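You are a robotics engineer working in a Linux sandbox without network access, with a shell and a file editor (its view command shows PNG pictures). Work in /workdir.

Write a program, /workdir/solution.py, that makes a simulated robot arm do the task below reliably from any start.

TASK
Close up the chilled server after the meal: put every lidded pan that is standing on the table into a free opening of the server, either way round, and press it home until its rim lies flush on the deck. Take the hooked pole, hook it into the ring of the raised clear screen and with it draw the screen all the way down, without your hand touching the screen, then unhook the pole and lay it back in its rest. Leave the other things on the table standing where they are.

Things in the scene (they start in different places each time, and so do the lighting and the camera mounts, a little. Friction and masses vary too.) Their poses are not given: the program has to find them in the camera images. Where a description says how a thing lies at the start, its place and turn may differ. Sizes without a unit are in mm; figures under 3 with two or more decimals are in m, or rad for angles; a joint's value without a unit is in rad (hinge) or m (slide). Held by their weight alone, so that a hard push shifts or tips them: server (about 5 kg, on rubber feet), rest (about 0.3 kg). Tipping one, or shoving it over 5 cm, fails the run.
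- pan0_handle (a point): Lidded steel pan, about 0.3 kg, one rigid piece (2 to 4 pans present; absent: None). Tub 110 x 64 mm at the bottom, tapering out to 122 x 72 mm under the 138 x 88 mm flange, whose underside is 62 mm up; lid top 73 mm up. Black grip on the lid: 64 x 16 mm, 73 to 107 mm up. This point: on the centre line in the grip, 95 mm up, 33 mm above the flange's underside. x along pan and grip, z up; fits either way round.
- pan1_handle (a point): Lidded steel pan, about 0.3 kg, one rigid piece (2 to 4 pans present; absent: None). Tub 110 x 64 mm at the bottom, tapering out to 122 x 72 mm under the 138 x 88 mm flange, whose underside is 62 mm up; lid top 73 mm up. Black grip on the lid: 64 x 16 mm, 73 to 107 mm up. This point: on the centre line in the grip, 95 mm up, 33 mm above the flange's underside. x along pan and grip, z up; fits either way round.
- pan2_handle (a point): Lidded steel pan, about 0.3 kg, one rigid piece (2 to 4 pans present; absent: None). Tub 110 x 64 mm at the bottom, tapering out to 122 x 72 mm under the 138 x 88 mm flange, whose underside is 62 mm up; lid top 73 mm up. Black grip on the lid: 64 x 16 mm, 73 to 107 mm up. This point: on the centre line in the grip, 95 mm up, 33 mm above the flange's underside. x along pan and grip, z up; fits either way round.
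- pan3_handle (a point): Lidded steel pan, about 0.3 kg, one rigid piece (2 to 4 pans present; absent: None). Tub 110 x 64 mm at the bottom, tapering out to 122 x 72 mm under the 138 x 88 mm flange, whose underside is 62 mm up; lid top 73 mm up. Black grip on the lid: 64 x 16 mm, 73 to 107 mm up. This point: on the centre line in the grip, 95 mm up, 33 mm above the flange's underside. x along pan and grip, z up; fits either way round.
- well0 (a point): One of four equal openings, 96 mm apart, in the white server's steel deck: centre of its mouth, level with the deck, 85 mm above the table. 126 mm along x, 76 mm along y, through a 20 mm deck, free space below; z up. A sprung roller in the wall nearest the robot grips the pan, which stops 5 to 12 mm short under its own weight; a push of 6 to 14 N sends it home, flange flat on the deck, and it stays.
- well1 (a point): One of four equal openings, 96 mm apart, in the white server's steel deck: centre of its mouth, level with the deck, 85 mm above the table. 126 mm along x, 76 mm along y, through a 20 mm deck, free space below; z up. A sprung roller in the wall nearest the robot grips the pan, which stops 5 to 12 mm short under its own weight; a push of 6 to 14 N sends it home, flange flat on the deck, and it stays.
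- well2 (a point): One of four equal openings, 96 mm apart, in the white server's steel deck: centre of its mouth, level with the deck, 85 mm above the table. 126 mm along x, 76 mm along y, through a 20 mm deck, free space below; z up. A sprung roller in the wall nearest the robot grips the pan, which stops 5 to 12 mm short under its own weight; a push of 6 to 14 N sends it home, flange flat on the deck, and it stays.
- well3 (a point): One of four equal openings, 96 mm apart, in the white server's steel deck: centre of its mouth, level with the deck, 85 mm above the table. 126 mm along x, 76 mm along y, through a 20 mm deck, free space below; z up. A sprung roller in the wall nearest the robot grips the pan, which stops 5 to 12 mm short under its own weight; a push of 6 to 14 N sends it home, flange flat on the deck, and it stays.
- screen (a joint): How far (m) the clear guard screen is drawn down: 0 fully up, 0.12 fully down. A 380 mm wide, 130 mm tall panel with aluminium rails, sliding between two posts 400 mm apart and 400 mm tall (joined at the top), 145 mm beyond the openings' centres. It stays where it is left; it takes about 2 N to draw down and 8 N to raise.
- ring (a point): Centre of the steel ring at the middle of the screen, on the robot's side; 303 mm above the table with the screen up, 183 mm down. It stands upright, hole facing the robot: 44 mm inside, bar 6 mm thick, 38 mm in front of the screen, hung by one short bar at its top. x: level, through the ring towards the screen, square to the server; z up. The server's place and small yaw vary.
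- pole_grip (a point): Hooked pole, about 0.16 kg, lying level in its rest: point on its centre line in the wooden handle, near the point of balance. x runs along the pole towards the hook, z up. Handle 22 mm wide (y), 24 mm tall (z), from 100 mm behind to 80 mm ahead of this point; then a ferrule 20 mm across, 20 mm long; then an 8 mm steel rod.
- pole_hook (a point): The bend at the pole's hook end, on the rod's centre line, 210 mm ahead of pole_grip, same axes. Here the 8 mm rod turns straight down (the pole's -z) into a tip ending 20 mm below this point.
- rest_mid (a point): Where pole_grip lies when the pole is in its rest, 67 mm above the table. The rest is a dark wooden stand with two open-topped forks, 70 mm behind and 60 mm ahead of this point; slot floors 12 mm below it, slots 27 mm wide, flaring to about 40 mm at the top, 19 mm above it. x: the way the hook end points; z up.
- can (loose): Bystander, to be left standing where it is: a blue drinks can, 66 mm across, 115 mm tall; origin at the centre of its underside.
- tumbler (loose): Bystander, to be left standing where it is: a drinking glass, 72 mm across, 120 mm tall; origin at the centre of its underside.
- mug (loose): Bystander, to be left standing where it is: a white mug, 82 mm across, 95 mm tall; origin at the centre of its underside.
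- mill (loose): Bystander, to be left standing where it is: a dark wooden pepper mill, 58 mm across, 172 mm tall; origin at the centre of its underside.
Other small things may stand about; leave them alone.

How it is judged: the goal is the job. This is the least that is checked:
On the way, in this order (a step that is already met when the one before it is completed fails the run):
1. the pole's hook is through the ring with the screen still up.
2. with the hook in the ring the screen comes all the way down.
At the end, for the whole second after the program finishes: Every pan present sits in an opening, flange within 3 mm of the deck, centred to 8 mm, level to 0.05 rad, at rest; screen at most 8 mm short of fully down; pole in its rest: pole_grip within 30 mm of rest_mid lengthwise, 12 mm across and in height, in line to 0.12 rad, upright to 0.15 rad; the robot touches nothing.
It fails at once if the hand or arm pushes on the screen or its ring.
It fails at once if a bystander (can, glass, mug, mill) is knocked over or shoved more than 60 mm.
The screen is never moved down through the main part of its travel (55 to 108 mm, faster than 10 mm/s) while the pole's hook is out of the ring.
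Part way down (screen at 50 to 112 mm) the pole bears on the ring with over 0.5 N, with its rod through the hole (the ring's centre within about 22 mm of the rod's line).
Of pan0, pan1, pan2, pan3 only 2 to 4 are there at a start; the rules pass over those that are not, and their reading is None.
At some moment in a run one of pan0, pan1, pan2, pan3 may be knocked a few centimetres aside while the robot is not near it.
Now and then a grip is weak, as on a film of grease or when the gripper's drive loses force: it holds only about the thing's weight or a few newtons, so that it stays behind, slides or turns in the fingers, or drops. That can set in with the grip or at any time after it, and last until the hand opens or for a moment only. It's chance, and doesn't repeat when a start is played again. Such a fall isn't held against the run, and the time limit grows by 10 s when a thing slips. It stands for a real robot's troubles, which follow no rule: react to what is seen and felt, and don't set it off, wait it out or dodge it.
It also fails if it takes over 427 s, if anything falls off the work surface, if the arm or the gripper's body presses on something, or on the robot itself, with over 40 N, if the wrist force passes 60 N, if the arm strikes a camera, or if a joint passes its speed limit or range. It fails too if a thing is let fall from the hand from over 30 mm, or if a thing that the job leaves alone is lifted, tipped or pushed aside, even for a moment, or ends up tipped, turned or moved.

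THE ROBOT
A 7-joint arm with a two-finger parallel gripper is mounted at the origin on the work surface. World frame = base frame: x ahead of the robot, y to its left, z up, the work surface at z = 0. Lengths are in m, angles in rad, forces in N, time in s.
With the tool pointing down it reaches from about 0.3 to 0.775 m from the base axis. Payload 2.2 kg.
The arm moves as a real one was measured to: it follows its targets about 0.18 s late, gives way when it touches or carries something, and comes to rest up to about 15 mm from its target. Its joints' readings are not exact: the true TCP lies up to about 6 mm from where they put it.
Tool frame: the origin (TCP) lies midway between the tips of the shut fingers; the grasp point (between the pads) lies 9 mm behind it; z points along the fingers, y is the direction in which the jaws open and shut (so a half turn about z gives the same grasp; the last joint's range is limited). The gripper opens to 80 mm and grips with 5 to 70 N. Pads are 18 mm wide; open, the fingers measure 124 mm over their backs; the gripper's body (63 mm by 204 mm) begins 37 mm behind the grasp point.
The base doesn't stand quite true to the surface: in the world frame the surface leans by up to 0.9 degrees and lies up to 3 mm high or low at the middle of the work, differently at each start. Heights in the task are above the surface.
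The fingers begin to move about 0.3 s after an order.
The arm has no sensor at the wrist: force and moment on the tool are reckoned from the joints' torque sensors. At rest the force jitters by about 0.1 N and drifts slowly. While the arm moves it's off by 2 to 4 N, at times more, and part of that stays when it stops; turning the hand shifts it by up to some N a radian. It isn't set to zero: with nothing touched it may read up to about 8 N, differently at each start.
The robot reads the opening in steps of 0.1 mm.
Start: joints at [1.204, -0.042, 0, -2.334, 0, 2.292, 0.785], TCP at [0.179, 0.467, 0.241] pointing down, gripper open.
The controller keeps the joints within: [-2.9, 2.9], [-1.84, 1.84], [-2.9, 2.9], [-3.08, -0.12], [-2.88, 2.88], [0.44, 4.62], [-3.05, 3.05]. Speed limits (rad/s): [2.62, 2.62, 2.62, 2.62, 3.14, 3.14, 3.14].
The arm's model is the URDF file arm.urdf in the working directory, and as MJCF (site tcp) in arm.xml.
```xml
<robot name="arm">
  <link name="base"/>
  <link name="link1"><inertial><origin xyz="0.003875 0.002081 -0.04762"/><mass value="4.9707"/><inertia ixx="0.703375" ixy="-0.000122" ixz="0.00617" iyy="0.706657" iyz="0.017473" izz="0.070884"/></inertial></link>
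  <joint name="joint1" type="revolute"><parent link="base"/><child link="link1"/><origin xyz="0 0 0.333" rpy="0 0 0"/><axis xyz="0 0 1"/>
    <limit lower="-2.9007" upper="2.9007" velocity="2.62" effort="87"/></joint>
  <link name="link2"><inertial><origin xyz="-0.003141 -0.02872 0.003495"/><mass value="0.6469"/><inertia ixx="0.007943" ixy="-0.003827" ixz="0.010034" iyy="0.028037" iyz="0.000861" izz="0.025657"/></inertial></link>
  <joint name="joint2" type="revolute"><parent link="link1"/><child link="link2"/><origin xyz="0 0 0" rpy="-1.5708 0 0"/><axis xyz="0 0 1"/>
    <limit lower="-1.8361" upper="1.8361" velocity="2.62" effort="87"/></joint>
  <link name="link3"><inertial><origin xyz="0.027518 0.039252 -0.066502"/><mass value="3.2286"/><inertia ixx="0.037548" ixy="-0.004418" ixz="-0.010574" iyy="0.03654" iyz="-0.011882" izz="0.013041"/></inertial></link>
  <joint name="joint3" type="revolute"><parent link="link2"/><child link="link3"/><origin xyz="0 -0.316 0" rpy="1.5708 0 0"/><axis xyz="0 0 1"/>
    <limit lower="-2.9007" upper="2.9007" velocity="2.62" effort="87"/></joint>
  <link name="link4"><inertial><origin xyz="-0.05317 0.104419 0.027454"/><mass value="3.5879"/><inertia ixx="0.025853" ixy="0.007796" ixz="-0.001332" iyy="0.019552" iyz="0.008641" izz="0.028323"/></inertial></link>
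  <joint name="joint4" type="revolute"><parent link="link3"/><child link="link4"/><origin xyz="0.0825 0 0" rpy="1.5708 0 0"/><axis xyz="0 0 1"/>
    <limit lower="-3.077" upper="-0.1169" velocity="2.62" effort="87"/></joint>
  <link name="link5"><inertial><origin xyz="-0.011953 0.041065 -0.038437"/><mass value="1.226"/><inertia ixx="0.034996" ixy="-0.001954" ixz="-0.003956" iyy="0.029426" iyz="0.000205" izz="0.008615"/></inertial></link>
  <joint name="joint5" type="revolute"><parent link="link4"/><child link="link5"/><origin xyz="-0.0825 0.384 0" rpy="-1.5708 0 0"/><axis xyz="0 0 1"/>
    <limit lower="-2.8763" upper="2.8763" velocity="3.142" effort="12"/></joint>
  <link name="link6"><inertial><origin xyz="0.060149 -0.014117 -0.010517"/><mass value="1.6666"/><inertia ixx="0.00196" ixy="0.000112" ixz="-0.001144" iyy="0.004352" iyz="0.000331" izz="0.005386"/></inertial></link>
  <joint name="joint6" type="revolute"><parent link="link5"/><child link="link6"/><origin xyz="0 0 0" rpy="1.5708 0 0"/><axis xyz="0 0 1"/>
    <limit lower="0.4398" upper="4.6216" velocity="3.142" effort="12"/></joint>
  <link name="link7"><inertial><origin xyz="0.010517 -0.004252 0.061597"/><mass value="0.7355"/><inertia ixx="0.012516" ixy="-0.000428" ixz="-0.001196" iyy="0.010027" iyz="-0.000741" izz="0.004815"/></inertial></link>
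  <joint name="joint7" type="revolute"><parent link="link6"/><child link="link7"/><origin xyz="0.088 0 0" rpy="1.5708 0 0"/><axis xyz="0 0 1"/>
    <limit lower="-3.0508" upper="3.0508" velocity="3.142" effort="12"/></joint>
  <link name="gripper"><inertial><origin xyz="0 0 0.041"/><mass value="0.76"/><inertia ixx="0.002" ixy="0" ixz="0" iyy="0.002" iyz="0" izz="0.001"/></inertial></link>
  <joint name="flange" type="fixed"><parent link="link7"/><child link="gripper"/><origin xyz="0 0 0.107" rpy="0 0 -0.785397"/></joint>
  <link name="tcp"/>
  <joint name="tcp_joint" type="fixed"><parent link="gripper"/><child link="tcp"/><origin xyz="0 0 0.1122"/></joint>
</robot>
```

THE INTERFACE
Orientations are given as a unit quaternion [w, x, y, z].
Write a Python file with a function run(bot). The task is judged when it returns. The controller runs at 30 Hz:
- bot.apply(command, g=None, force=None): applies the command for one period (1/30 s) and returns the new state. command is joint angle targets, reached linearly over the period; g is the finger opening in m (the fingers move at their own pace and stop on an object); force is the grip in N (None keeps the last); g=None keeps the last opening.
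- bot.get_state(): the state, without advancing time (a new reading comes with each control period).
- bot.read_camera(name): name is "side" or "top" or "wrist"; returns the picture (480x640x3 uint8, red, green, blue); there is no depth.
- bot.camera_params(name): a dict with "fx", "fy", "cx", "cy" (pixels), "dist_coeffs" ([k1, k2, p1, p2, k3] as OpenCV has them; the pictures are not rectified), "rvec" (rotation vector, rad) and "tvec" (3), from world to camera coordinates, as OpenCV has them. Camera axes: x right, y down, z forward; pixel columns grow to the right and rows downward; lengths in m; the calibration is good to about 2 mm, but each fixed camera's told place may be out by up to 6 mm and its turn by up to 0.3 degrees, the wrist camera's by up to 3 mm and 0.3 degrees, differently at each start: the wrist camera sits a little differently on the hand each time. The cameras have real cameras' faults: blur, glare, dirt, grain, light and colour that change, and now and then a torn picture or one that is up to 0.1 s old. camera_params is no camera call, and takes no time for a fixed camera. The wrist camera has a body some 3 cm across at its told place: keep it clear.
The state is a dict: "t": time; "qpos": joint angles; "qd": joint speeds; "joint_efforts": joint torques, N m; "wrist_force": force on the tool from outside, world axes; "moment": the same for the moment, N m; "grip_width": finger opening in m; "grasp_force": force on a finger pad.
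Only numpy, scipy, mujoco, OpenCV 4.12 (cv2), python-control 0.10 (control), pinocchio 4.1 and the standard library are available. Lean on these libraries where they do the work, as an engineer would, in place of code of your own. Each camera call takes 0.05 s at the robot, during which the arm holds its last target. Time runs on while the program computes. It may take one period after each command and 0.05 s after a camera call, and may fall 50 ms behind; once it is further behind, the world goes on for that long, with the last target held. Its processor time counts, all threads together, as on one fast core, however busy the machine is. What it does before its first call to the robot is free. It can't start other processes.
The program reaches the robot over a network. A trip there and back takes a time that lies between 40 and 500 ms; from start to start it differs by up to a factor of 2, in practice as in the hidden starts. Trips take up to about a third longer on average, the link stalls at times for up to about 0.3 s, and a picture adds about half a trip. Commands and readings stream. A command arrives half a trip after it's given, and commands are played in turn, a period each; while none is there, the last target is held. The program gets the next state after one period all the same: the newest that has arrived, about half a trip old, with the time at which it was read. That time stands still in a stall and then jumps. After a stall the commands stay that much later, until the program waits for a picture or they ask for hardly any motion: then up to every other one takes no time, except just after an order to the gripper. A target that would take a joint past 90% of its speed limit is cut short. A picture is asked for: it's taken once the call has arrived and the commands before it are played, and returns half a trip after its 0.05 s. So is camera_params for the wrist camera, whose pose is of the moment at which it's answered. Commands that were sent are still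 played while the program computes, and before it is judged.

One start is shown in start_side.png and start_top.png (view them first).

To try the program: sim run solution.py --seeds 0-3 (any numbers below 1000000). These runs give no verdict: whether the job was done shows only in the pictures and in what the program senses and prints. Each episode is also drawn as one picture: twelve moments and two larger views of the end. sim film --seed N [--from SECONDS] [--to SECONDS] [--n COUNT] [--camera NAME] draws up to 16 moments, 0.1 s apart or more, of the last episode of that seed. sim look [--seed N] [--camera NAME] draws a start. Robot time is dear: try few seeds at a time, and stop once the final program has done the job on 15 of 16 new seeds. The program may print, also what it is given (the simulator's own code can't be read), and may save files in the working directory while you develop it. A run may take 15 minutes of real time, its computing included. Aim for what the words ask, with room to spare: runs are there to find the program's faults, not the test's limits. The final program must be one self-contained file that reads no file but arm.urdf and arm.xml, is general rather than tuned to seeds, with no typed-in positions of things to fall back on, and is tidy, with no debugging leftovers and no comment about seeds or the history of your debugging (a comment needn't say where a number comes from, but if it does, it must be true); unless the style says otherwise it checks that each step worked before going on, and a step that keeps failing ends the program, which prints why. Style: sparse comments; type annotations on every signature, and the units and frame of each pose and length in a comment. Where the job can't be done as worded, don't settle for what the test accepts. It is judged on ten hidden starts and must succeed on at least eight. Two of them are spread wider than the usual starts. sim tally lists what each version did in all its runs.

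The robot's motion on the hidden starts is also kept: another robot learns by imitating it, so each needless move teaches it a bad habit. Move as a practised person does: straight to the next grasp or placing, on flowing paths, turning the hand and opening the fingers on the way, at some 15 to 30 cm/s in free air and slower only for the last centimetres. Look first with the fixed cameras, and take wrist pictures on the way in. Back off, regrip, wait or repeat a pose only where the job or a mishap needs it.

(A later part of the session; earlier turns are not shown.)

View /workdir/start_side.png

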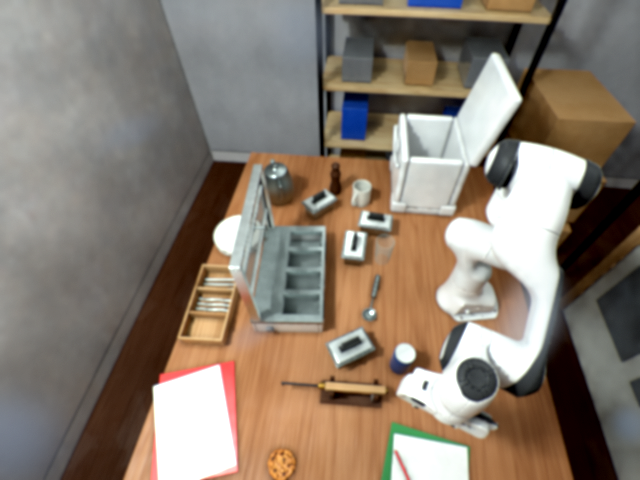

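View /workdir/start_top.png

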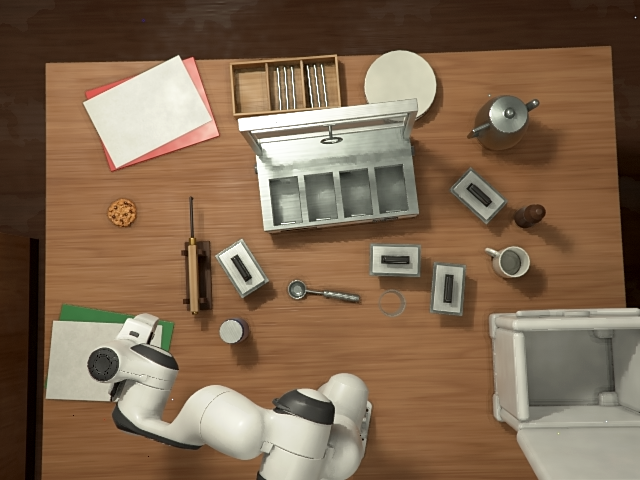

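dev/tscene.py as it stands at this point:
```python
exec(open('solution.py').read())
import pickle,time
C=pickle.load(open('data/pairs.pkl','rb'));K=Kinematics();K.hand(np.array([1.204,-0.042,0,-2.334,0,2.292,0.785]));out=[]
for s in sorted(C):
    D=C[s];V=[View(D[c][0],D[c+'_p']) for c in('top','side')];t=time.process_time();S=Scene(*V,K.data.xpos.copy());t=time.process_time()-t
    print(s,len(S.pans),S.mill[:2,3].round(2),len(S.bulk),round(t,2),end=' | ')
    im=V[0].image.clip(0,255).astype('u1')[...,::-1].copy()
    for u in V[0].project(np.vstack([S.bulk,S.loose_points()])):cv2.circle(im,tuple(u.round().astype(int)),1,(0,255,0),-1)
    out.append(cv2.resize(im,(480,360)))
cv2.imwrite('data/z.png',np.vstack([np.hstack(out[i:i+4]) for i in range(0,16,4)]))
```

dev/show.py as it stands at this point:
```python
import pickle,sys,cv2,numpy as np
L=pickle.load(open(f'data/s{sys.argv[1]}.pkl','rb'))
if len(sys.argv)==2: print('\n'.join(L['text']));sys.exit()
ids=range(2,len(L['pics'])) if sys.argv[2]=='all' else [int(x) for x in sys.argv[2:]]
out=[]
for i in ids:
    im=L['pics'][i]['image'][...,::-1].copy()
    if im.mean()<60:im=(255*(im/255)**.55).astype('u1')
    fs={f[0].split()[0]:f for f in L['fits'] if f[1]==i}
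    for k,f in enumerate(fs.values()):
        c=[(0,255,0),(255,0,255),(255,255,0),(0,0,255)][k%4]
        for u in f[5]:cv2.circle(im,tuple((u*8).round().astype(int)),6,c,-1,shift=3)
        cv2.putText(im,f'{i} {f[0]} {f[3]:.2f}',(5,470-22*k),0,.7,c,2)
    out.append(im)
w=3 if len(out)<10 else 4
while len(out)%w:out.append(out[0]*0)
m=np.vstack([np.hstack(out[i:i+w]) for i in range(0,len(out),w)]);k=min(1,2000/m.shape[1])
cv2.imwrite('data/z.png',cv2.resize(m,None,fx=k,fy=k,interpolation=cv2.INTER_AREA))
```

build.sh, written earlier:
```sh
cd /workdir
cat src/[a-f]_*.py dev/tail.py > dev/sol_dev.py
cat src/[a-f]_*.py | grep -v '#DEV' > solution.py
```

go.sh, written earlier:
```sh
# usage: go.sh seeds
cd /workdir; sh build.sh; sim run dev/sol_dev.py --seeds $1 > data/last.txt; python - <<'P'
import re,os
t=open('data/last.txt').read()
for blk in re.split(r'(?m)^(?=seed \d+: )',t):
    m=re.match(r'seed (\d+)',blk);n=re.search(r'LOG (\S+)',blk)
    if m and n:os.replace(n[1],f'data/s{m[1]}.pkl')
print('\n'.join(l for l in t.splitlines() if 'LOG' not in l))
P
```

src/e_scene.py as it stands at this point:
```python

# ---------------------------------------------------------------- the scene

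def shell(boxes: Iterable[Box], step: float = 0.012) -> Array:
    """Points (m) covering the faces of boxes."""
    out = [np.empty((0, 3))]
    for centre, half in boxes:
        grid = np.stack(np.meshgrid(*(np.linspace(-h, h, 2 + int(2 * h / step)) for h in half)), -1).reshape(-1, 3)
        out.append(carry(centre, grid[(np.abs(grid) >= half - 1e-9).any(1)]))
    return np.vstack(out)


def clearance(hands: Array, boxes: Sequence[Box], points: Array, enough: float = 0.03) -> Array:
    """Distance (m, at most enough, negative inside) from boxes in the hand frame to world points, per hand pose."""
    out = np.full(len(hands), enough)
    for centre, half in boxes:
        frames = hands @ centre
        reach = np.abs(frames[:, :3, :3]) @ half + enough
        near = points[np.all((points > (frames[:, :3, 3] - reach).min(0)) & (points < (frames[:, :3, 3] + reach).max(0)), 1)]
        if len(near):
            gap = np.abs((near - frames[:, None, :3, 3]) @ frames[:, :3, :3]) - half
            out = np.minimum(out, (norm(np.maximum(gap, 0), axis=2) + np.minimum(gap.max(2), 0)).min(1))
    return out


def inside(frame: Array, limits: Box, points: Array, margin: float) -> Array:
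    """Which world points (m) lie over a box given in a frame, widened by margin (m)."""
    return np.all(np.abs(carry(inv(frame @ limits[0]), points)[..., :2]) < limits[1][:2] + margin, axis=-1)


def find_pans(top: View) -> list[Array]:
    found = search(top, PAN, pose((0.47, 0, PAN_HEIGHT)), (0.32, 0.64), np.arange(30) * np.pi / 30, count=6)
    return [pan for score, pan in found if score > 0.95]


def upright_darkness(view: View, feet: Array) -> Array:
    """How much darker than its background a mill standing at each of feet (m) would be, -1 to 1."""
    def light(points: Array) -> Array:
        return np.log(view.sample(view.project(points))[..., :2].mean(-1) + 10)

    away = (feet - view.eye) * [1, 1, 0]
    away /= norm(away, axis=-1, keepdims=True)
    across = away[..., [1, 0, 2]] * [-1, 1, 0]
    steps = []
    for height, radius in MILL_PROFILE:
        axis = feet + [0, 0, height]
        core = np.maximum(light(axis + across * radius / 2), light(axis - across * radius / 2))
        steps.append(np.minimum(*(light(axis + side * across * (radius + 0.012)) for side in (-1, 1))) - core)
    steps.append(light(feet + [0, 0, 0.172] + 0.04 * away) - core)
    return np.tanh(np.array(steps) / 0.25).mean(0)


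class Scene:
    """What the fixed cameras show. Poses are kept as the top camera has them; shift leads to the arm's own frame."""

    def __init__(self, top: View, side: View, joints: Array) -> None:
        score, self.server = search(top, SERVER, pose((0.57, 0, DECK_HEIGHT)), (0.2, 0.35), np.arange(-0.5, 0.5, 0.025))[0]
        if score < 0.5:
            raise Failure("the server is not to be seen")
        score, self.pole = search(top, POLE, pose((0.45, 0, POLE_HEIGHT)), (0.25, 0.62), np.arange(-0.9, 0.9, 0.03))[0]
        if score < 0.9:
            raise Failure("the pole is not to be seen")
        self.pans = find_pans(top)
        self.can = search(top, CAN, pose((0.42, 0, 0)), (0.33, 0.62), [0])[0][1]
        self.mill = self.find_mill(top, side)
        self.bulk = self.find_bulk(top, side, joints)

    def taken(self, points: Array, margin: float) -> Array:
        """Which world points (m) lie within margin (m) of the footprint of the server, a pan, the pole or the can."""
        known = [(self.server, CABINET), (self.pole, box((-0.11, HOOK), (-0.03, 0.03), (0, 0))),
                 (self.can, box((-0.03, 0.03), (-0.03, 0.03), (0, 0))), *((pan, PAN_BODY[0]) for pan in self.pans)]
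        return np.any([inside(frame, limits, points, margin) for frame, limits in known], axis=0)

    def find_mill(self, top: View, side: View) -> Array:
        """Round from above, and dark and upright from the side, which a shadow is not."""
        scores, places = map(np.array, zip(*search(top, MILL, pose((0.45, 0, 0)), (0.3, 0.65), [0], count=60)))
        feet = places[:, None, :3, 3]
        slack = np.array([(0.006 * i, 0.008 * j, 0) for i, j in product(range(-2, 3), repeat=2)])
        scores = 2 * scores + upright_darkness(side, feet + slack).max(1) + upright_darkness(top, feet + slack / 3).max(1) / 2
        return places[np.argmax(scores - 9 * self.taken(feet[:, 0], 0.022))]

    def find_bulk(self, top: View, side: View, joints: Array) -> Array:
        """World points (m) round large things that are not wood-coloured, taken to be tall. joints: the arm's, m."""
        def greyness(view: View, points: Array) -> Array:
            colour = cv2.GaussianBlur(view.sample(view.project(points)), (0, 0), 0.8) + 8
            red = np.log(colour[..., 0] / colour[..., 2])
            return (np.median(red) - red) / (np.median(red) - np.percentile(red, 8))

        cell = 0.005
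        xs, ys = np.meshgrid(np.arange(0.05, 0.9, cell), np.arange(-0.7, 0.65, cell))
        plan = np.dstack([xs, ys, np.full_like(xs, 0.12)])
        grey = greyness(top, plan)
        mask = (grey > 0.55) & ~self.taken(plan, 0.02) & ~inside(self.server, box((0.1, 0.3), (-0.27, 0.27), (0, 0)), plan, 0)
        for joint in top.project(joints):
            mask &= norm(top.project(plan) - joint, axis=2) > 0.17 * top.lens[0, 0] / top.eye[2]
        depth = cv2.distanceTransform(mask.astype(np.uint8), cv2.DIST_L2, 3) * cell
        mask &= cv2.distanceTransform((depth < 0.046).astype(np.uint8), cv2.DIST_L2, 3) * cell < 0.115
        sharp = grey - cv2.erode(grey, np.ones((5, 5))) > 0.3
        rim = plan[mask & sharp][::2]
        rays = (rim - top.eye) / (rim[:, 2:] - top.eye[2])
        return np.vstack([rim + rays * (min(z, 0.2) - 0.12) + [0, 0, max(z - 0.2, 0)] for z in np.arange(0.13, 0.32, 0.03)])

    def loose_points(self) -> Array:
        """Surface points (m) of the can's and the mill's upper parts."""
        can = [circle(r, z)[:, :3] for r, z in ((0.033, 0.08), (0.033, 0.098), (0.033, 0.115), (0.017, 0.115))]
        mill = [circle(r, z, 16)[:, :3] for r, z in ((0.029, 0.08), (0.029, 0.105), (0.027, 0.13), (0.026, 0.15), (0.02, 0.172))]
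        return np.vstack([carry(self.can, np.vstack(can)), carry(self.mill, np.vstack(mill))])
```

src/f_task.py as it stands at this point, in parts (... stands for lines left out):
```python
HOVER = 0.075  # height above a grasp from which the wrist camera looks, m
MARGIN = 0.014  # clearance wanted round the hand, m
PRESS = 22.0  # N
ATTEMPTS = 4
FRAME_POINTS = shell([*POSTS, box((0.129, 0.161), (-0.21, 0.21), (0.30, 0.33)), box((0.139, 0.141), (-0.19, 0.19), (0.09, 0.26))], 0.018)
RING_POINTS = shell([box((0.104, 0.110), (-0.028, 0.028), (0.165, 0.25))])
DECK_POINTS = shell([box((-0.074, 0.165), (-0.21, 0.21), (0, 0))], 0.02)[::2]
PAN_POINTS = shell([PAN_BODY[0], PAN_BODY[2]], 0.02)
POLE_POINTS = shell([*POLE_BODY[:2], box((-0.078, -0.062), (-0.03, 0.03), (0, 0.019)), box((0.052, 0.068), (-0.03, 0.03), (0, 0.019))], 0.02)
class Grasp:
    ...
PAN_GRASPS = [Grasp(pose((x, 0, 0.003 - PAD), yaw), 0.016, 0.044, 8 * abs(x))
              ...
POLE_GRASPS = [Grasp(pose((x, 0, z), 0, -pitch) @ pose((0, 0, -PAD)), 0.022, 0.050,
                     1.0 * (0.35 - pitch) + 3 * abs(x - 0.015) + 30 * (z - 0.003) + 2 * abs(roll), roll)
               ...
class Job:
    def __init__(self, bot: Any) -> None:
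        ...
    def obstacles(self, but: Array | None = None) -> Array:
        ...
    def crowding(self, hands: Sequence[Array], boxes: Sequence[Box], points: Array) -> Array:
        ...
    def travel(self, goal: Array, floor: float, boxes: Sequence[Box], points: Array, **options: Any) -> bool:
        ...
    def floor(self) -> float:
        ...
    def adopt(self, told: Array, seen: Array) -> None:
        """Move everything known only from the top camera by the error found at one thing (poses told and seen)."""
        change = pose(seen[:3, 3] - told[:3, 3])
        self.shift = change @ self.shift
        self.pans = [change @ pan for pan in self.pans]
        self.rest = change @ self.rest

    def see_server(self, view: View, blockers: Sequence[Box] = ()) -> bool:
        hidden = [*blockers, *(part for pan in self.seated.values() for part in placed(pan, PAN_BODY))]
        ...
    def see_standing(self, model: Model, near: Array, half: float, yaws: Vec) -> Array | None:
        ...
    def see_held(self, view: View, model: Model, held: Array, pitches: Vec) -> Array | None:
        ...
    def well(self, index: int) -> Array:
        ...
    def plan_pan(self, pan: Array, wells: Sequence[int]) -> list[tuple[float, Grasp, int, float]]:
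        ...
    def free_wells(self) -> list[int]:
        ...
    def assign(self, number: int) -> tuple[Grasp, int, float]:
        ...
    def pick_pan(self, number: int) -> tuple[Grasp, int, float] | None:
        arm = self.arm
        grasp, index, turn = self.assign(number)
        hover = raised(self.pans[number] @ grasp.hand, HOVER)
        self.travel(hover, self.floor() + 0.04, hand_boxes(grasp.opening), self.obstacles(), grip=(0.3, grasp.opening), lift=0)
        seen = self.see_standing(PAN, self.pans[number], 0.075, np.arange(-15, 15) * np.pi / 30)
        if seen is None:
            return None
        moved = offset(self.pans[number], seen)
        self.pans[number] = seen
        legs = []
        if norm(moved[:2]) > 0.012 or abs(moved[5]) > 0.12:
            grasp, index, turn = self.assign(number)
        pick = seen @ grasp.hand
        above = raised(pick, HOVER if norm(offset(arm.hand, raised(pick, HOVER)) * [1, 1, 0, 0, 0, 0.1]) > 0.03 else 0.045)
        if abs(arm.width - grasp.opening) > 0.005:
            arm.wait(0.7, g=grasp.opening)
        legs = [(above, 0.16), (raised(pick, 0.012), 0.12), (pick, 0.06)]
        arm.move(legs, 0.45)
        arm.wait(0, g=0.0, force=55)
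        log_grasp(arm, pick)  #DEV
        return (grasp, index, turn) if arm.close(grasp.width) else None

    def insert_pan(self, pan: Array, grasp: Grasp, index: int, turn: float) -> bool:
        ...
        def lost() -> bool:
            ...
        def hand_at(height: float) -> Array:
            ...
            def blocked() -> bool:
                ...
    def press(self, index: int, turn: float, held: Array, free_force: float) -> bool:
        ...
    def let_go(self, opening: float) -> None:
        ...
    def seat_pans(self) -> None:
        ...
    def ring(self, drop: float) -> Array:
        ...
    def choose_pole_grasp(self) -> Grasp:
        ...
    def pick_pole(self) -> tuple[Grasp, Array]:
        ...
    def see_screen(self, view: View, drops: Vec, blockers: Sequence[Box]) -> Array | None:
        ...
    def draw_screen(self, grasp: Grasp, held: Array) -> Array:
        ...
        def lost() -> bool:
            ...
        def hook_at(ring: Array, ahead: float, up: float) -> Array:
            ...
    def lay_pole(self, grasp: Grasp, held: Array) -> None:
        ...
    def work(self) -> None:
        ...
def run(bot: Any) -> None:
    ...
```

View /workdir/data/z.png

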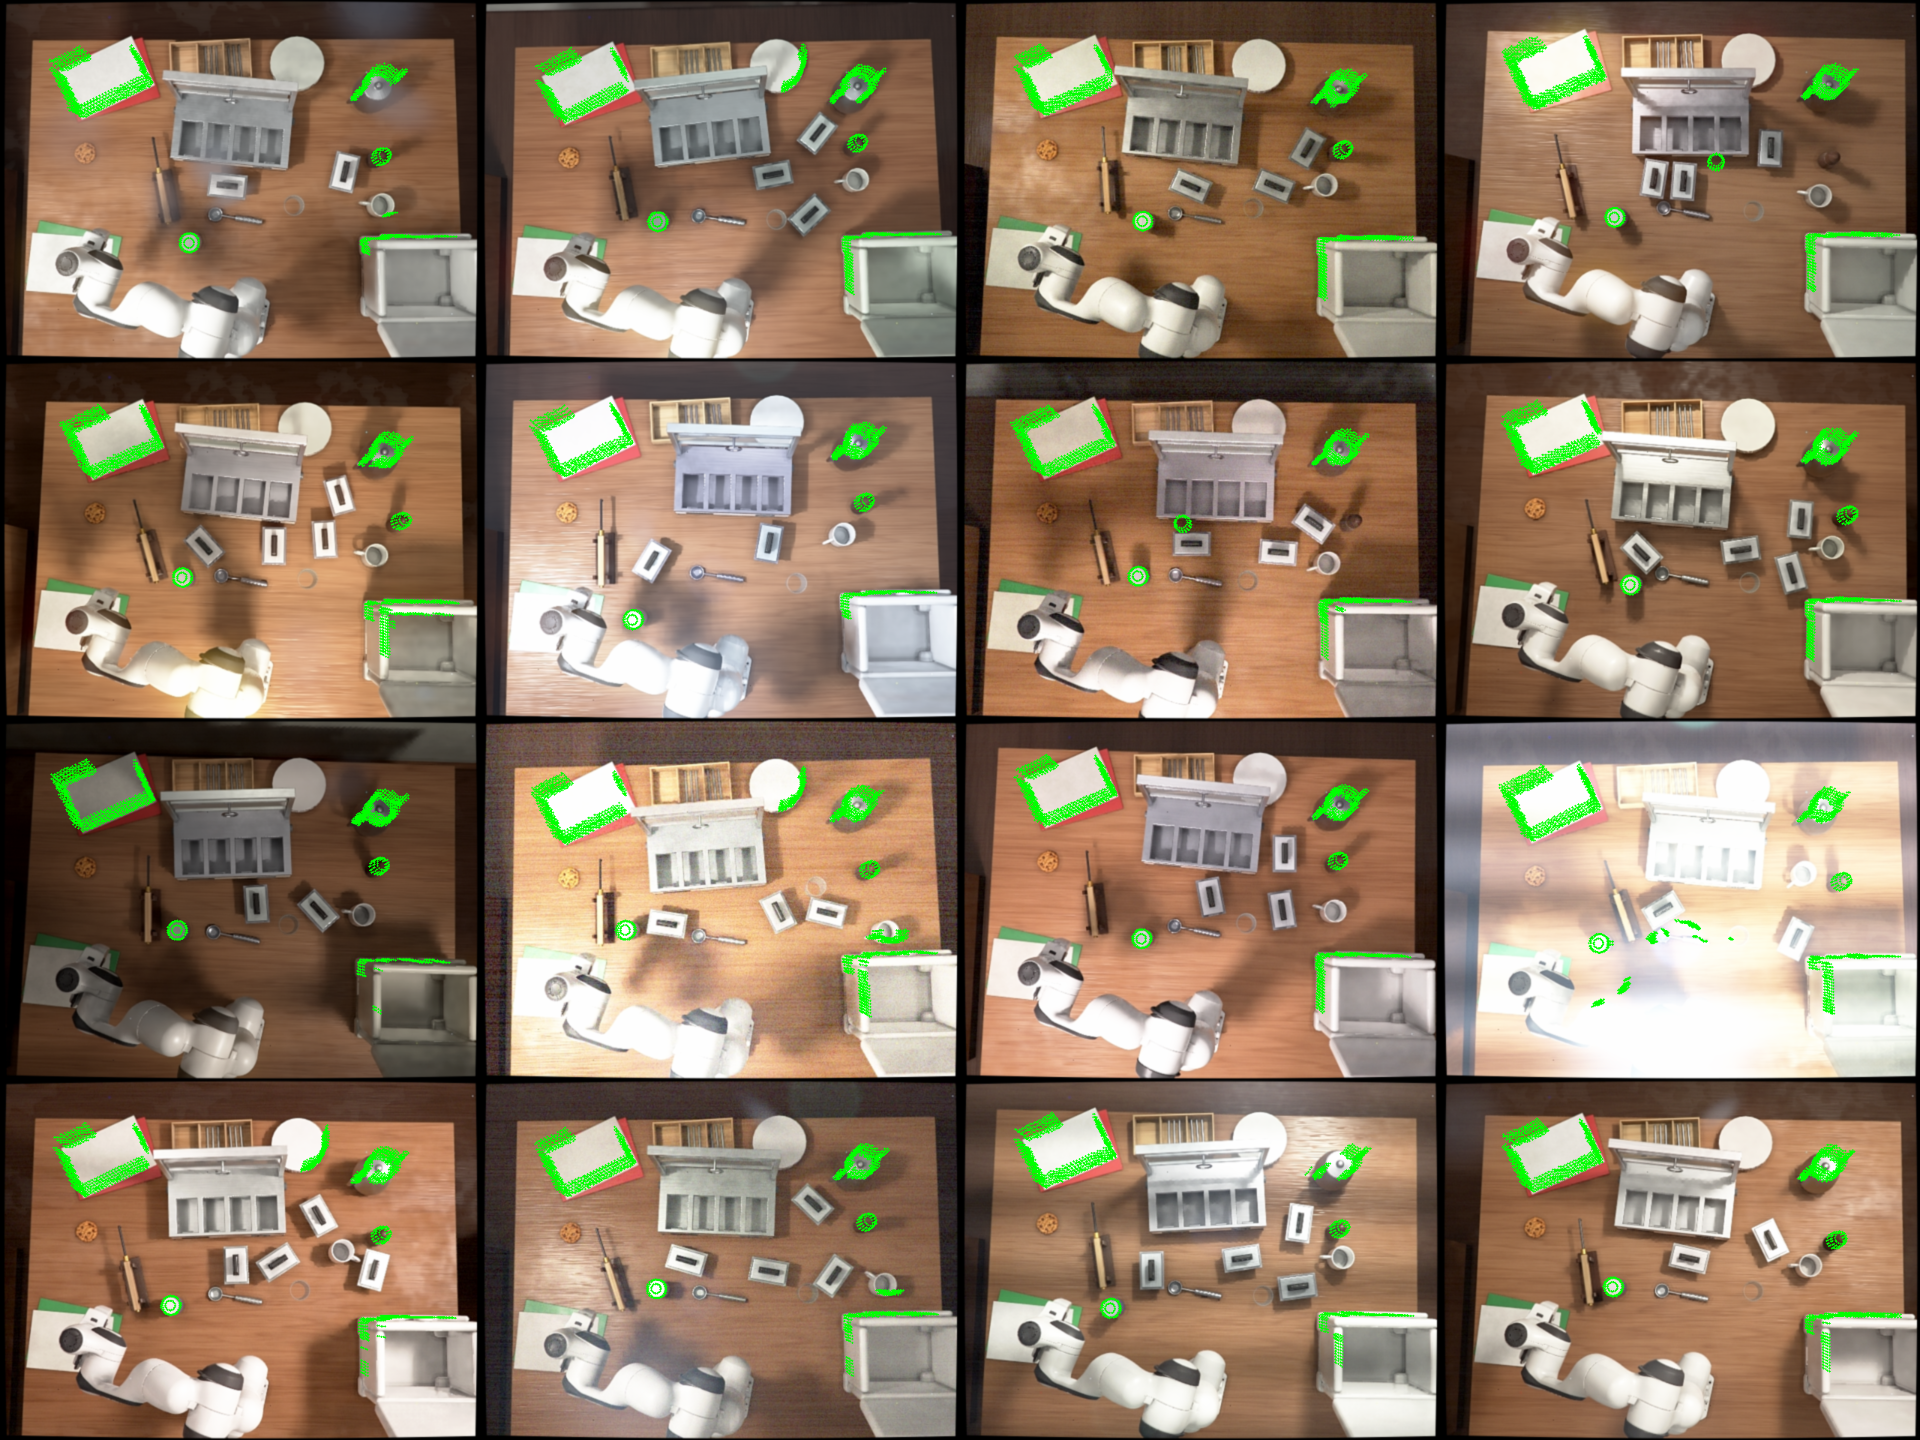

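```bash
cd /workdir; python - <<'E'
def rep(f,a,b):
    s=open('src/'+f).read();assert a in s,a;open('src/'+f,'w').write(s.replace(a,b))
rep('e_scene.py',"    return np.all(np.abs(carry(inv(frame @ limits[0]), points)[..., :2]) < limits[1][:2] + margin, axis=-1)",
"    beyond = np.abs(carry(inv(frame @ limits[0]), points)[..., :2]) - limits[1][:2]\n    return norm(np.maximum(beyond, 0), axis=-1) <= margin")
rep('e_scene.py',"feet[:, 0], 0.022","feet[:, 0], 0.038")
rep('f_task.py',"""        self.rest = change @ self.rest
""","""        self.rest = change @ self.rest
        if not self.server_seen:
            self.server = change @ self.server
""")
rep('f_task.py',"""        self.pans[number] = seen
        legs = []
        if norm(moved[:2]) > 0.012 or abs(moved[5]) > 0.12:
""","""        knocked = norm(moved[:2]) > (0.014 if self.server_seen else 0.032) or abs(moved[5]) > 0.12
        if not knocked:
            self.adopt(self.pans[number], seen)
        self.pans[number] = seen
        say("moved", moved, knocked)  #DEV
        if knocked:
""")
E
sh build.sh; python dev/tscene.py; time sh go.sh 0; python dev/show.py 0; python dev/show.py 0 all
```

View /workdir/data/z.png

```text
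0 2 [ 0.52 -0.49] 2352 0.36 | 1 3 [ 0.57 -0.46] 2877 0.34 | 2 3 [ 0.57 -0.5 ] 2919 0.35 | 3 3 [ 0.51 -0.5 ] 3010 0.37 | 4 4 [ 0.52 -0.54] 3045 0.36 | 5 2 [ 0.56 -0.5 ] 2457 0.36 | 6 3 [ 0.52 -0.54] 2716 0.37 | 7 4 [ 0.55 -0.56] 2884 0.38 | 8 2 [ 0.57 -0.49] 2485 0.36 | 9 3 [ 0.55 -0.52] 3409 0.35 | 10 3 [ 0.57 -0.48] 2716 0.34 | 11 2 [ 0.5  -0.54] 3409 0.37 | 12 4 [ 0.54 -0.48] 2940 0.36 | 13 4 [ 0.57 -0.5 ] 2618 0.35 | 14 4 [ 0.54 -0.48] 2457 0.35 | 15 2 [ 0.51 -0.52] 2989 0.36 | 16 3 [ 0.58 -0.52] 2842 0.34 | 17 4 [ 0.49 -0.5 ] 2569 0.35 | 18 3 [ 0.58 -0.54] 2814 0.37 | 19 2 [ 0.51 -0.49] 3094 0.32 | 20 2 [ 0.53 -0.53] 2793 0.34 | 21 4 [ 0.55 -0.5 ] 2709 0.35 | 22 3 [ 0.56 -0.47] 2877 0.34 | 23 2 [ 0.58 -0.49] 2933 0.36 | 24 2 [ 0.53 -0.49] 2961 0.32 | 25 2 [ 0.58 -0.5 ] 2800 0.31 | 26 4 [ 0.49 -0.52] 2814 0.31 | 27 4 [ 0.56 -0.45] 2821 0.35 | 28 4 [ 0.58 -0.53] 2534 0.36 | 29 4 [ 0.52 -0.52] 3101 0.31 | 30 3 [ 0.55 -0.49] 2877 0.32 | 31 2 [ 0.52 -0.49] 2863 0.32 | 32 4 [ 0.54 -0.47] 2653 0.33 | 33 3 [ 0.55 -0.55] 3234 0.32 | 34 2 [ 0.55 -0.56] 3311 0.33 | 35 3 [ 0.54 -0.54] 2562 0.35 | 36 2 [ 0.51 -0.52] 2751 0.35 | 37 3 [ 0.53 -0.49] 2870 0.4 | 38 4 [ 0.54 -0.5 ] 3010 0.37 | 39 2 [ 0.55 -0.54] 2226 0.34 | seed 0: ran (47.48 s, 0.76 s of it while the program computed)
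  peaks (forces smoothed over 0.04 s; joint_speed as a share of its limit): {'wrist_N': 21.84, 'joint_speed': 0.37}
  printed:
    Done: pans seated, screen down, pole in its rest
seed 0 drawn, picture: /workdir/pics/film_42_0.png
1 run
  4.37 standing 1.04 pic 2 sup 0.83 n 224 [0.4296 0.053  0.0988] [ 1.4802 -0.0018 -0.0012]
  4.37 moved [-0.0042 -0.0026  0.0038 -0.0012 -0.0018  0.0141] False
  5.58 grasp err [ 0.0011 -0.0003  0.0042 -0.0017  0.0043 -0.0027] w 0.04403
  9.66 held pic 3 sup 0.75 n 128 [ 0.582  -0.0076  0.2075] [-0.0962  0.0088 -0.0044]
  9.72 server pic 3 sup 0.83 n 210 [0.5821 0.0397 0.0934] [-0.0841 -0.0069  0.0083]
 12.10 seated pic 4 sup 0.63 n 114 [ 0.5786 -0.0081  0.1241] [-0.0769 -0.014   0.0066]
 12.10 short [ 0.0008  0.0003 -0.002  -0.0016 -0.007   0.0073] by fk [ 0.0014  0.0005 -0.0019 -0.005  -0.0066  0.0016] F 24.914766675349984
 15.52 standing 1.06 pic 5 sup 0.68 n 192 [ 0.4735 -0.3702  0.0978] [ 2.9222 -0.0008 -0.0012]
 15.52 moved [ 0.0005  0.0026 -0.0056 -0.0012 -0.0008 -0.0099] False
 16.83 grasp err [ 0.0001  0.0026  0.0056 -0.003   0.002   0.0016] w 0.04403
 20.80 held pic 6 sup 0.68 n 116 [ 0.5681 -0.1059  0.2134] [ 3.0549  0.0076 -0.012 ]
 20.85 server pic 6 sup 0.88 n 137 [0.5801 0.0386 0.0926] [-0.083  -0.0074  0.008 ]
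 23.42 seated pic 7 sup 0.66 n 115 [ 0.57   -0.1057  0.123 ] [ 3.0605  0.0017 -0.0099]
 23.42 short [-0.0021  0.0003 -0.0015 -0.0019 -0.0058  0.0018] by fk [-0.0008  0.0002 -0.0014 -0.0012  0.0047  0.0004] F 25.8981934599193
 24.29 pole grasp [ 0.0181  0.     -0.0055  0.     -0.35    0.    ] 0 [0.03]
 27.47 standing 1.13 pic 8 sup 0.83 n 174 [0.3946 0.2889 0.0662] [ 0.2103 -0.001  -0.0001]
 30.03 grasp err [-0.0001 -0.0028 -0.0003 -0.003   0.0024 -0.0047] w 0.021539000000000003
 32.91 held prior [-0.0151  0.      0.0116  0.      0.3476  0.    ]
 32.91 held pic 9 sup 0.78 n 108 [0.4333 0.0466 0.3241] [-0.0888 -0.2475 -0.0019]
 32.91 held [-0.0166  0.0002  0.0133 -0.0009  0.3267 -0.0035]
 32.91 server pic 9 sup 0.89 n 215 [0.5811 0.0431 0.0949] [-0.075  -0.0084  0.0066]
 32.97 screen 0.0194 pic 9 sup 0.69 n 122 [0.6861 0.035  0.2944] [-0.0743 -0.0084  0.0047]
 35.18 hooked pic 10 sup 0.00 n 0 [0.6861 0.035  0.2944] [-0.0743 -0.0084  0.0047]
 35.62 side pic 11 sup 0.00 n 0 [0.4941 0.049  0.3011] [-0.0742 -0.0098  0.0029]
 35.62 hook vs ring [ 0.0175 -0.0002  0.0086 -0.0019 -0.0013  0.0001]
 38.34 held pic 12 sup 0.76 n 104 [0.4962 0.0496 0.1653] [-0.0742 -0.0304  0.0063]
 38.34 held [-0.0167  0.0002  0.013  -0.0016  0.3113 -0.0041] hook vs bottom [ 0.0184 -0.0001 -0.0223  0.0016 -0.0219  0.0002]
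 38.34 server pic 12 sup 0.80 n 166 [0.5813 0.0442 0.0937] [-0.0731 -0.0095  0.0091]
 38.42 screen 0.1191 pic 12 sup 0.92 n 40 [0.687  0.0355 0.1936] [-0.0734 -0.0095  0.0098]
 42.58 held pic 13 sup 0.79 n 103 [0.3957 0.2917 0.1114] [ 0.2126 -0.0091  0.0077]
 42.58 held [-0.017   0.0002  0.0124 -0.0019  0.3029 -0.0043]
 46.00 standing 1.11 pic 14 sup 0.83 n 169 [0.3986 0.2905 0.0722] [ 0.2222 -0.001  -0.    ]
 46.00 pole back [0.0043 0.0007 0.006  0.0001 0.     0.0119]

real	1m6.843s
user	0m0.056s
sys	0m0.018s
```

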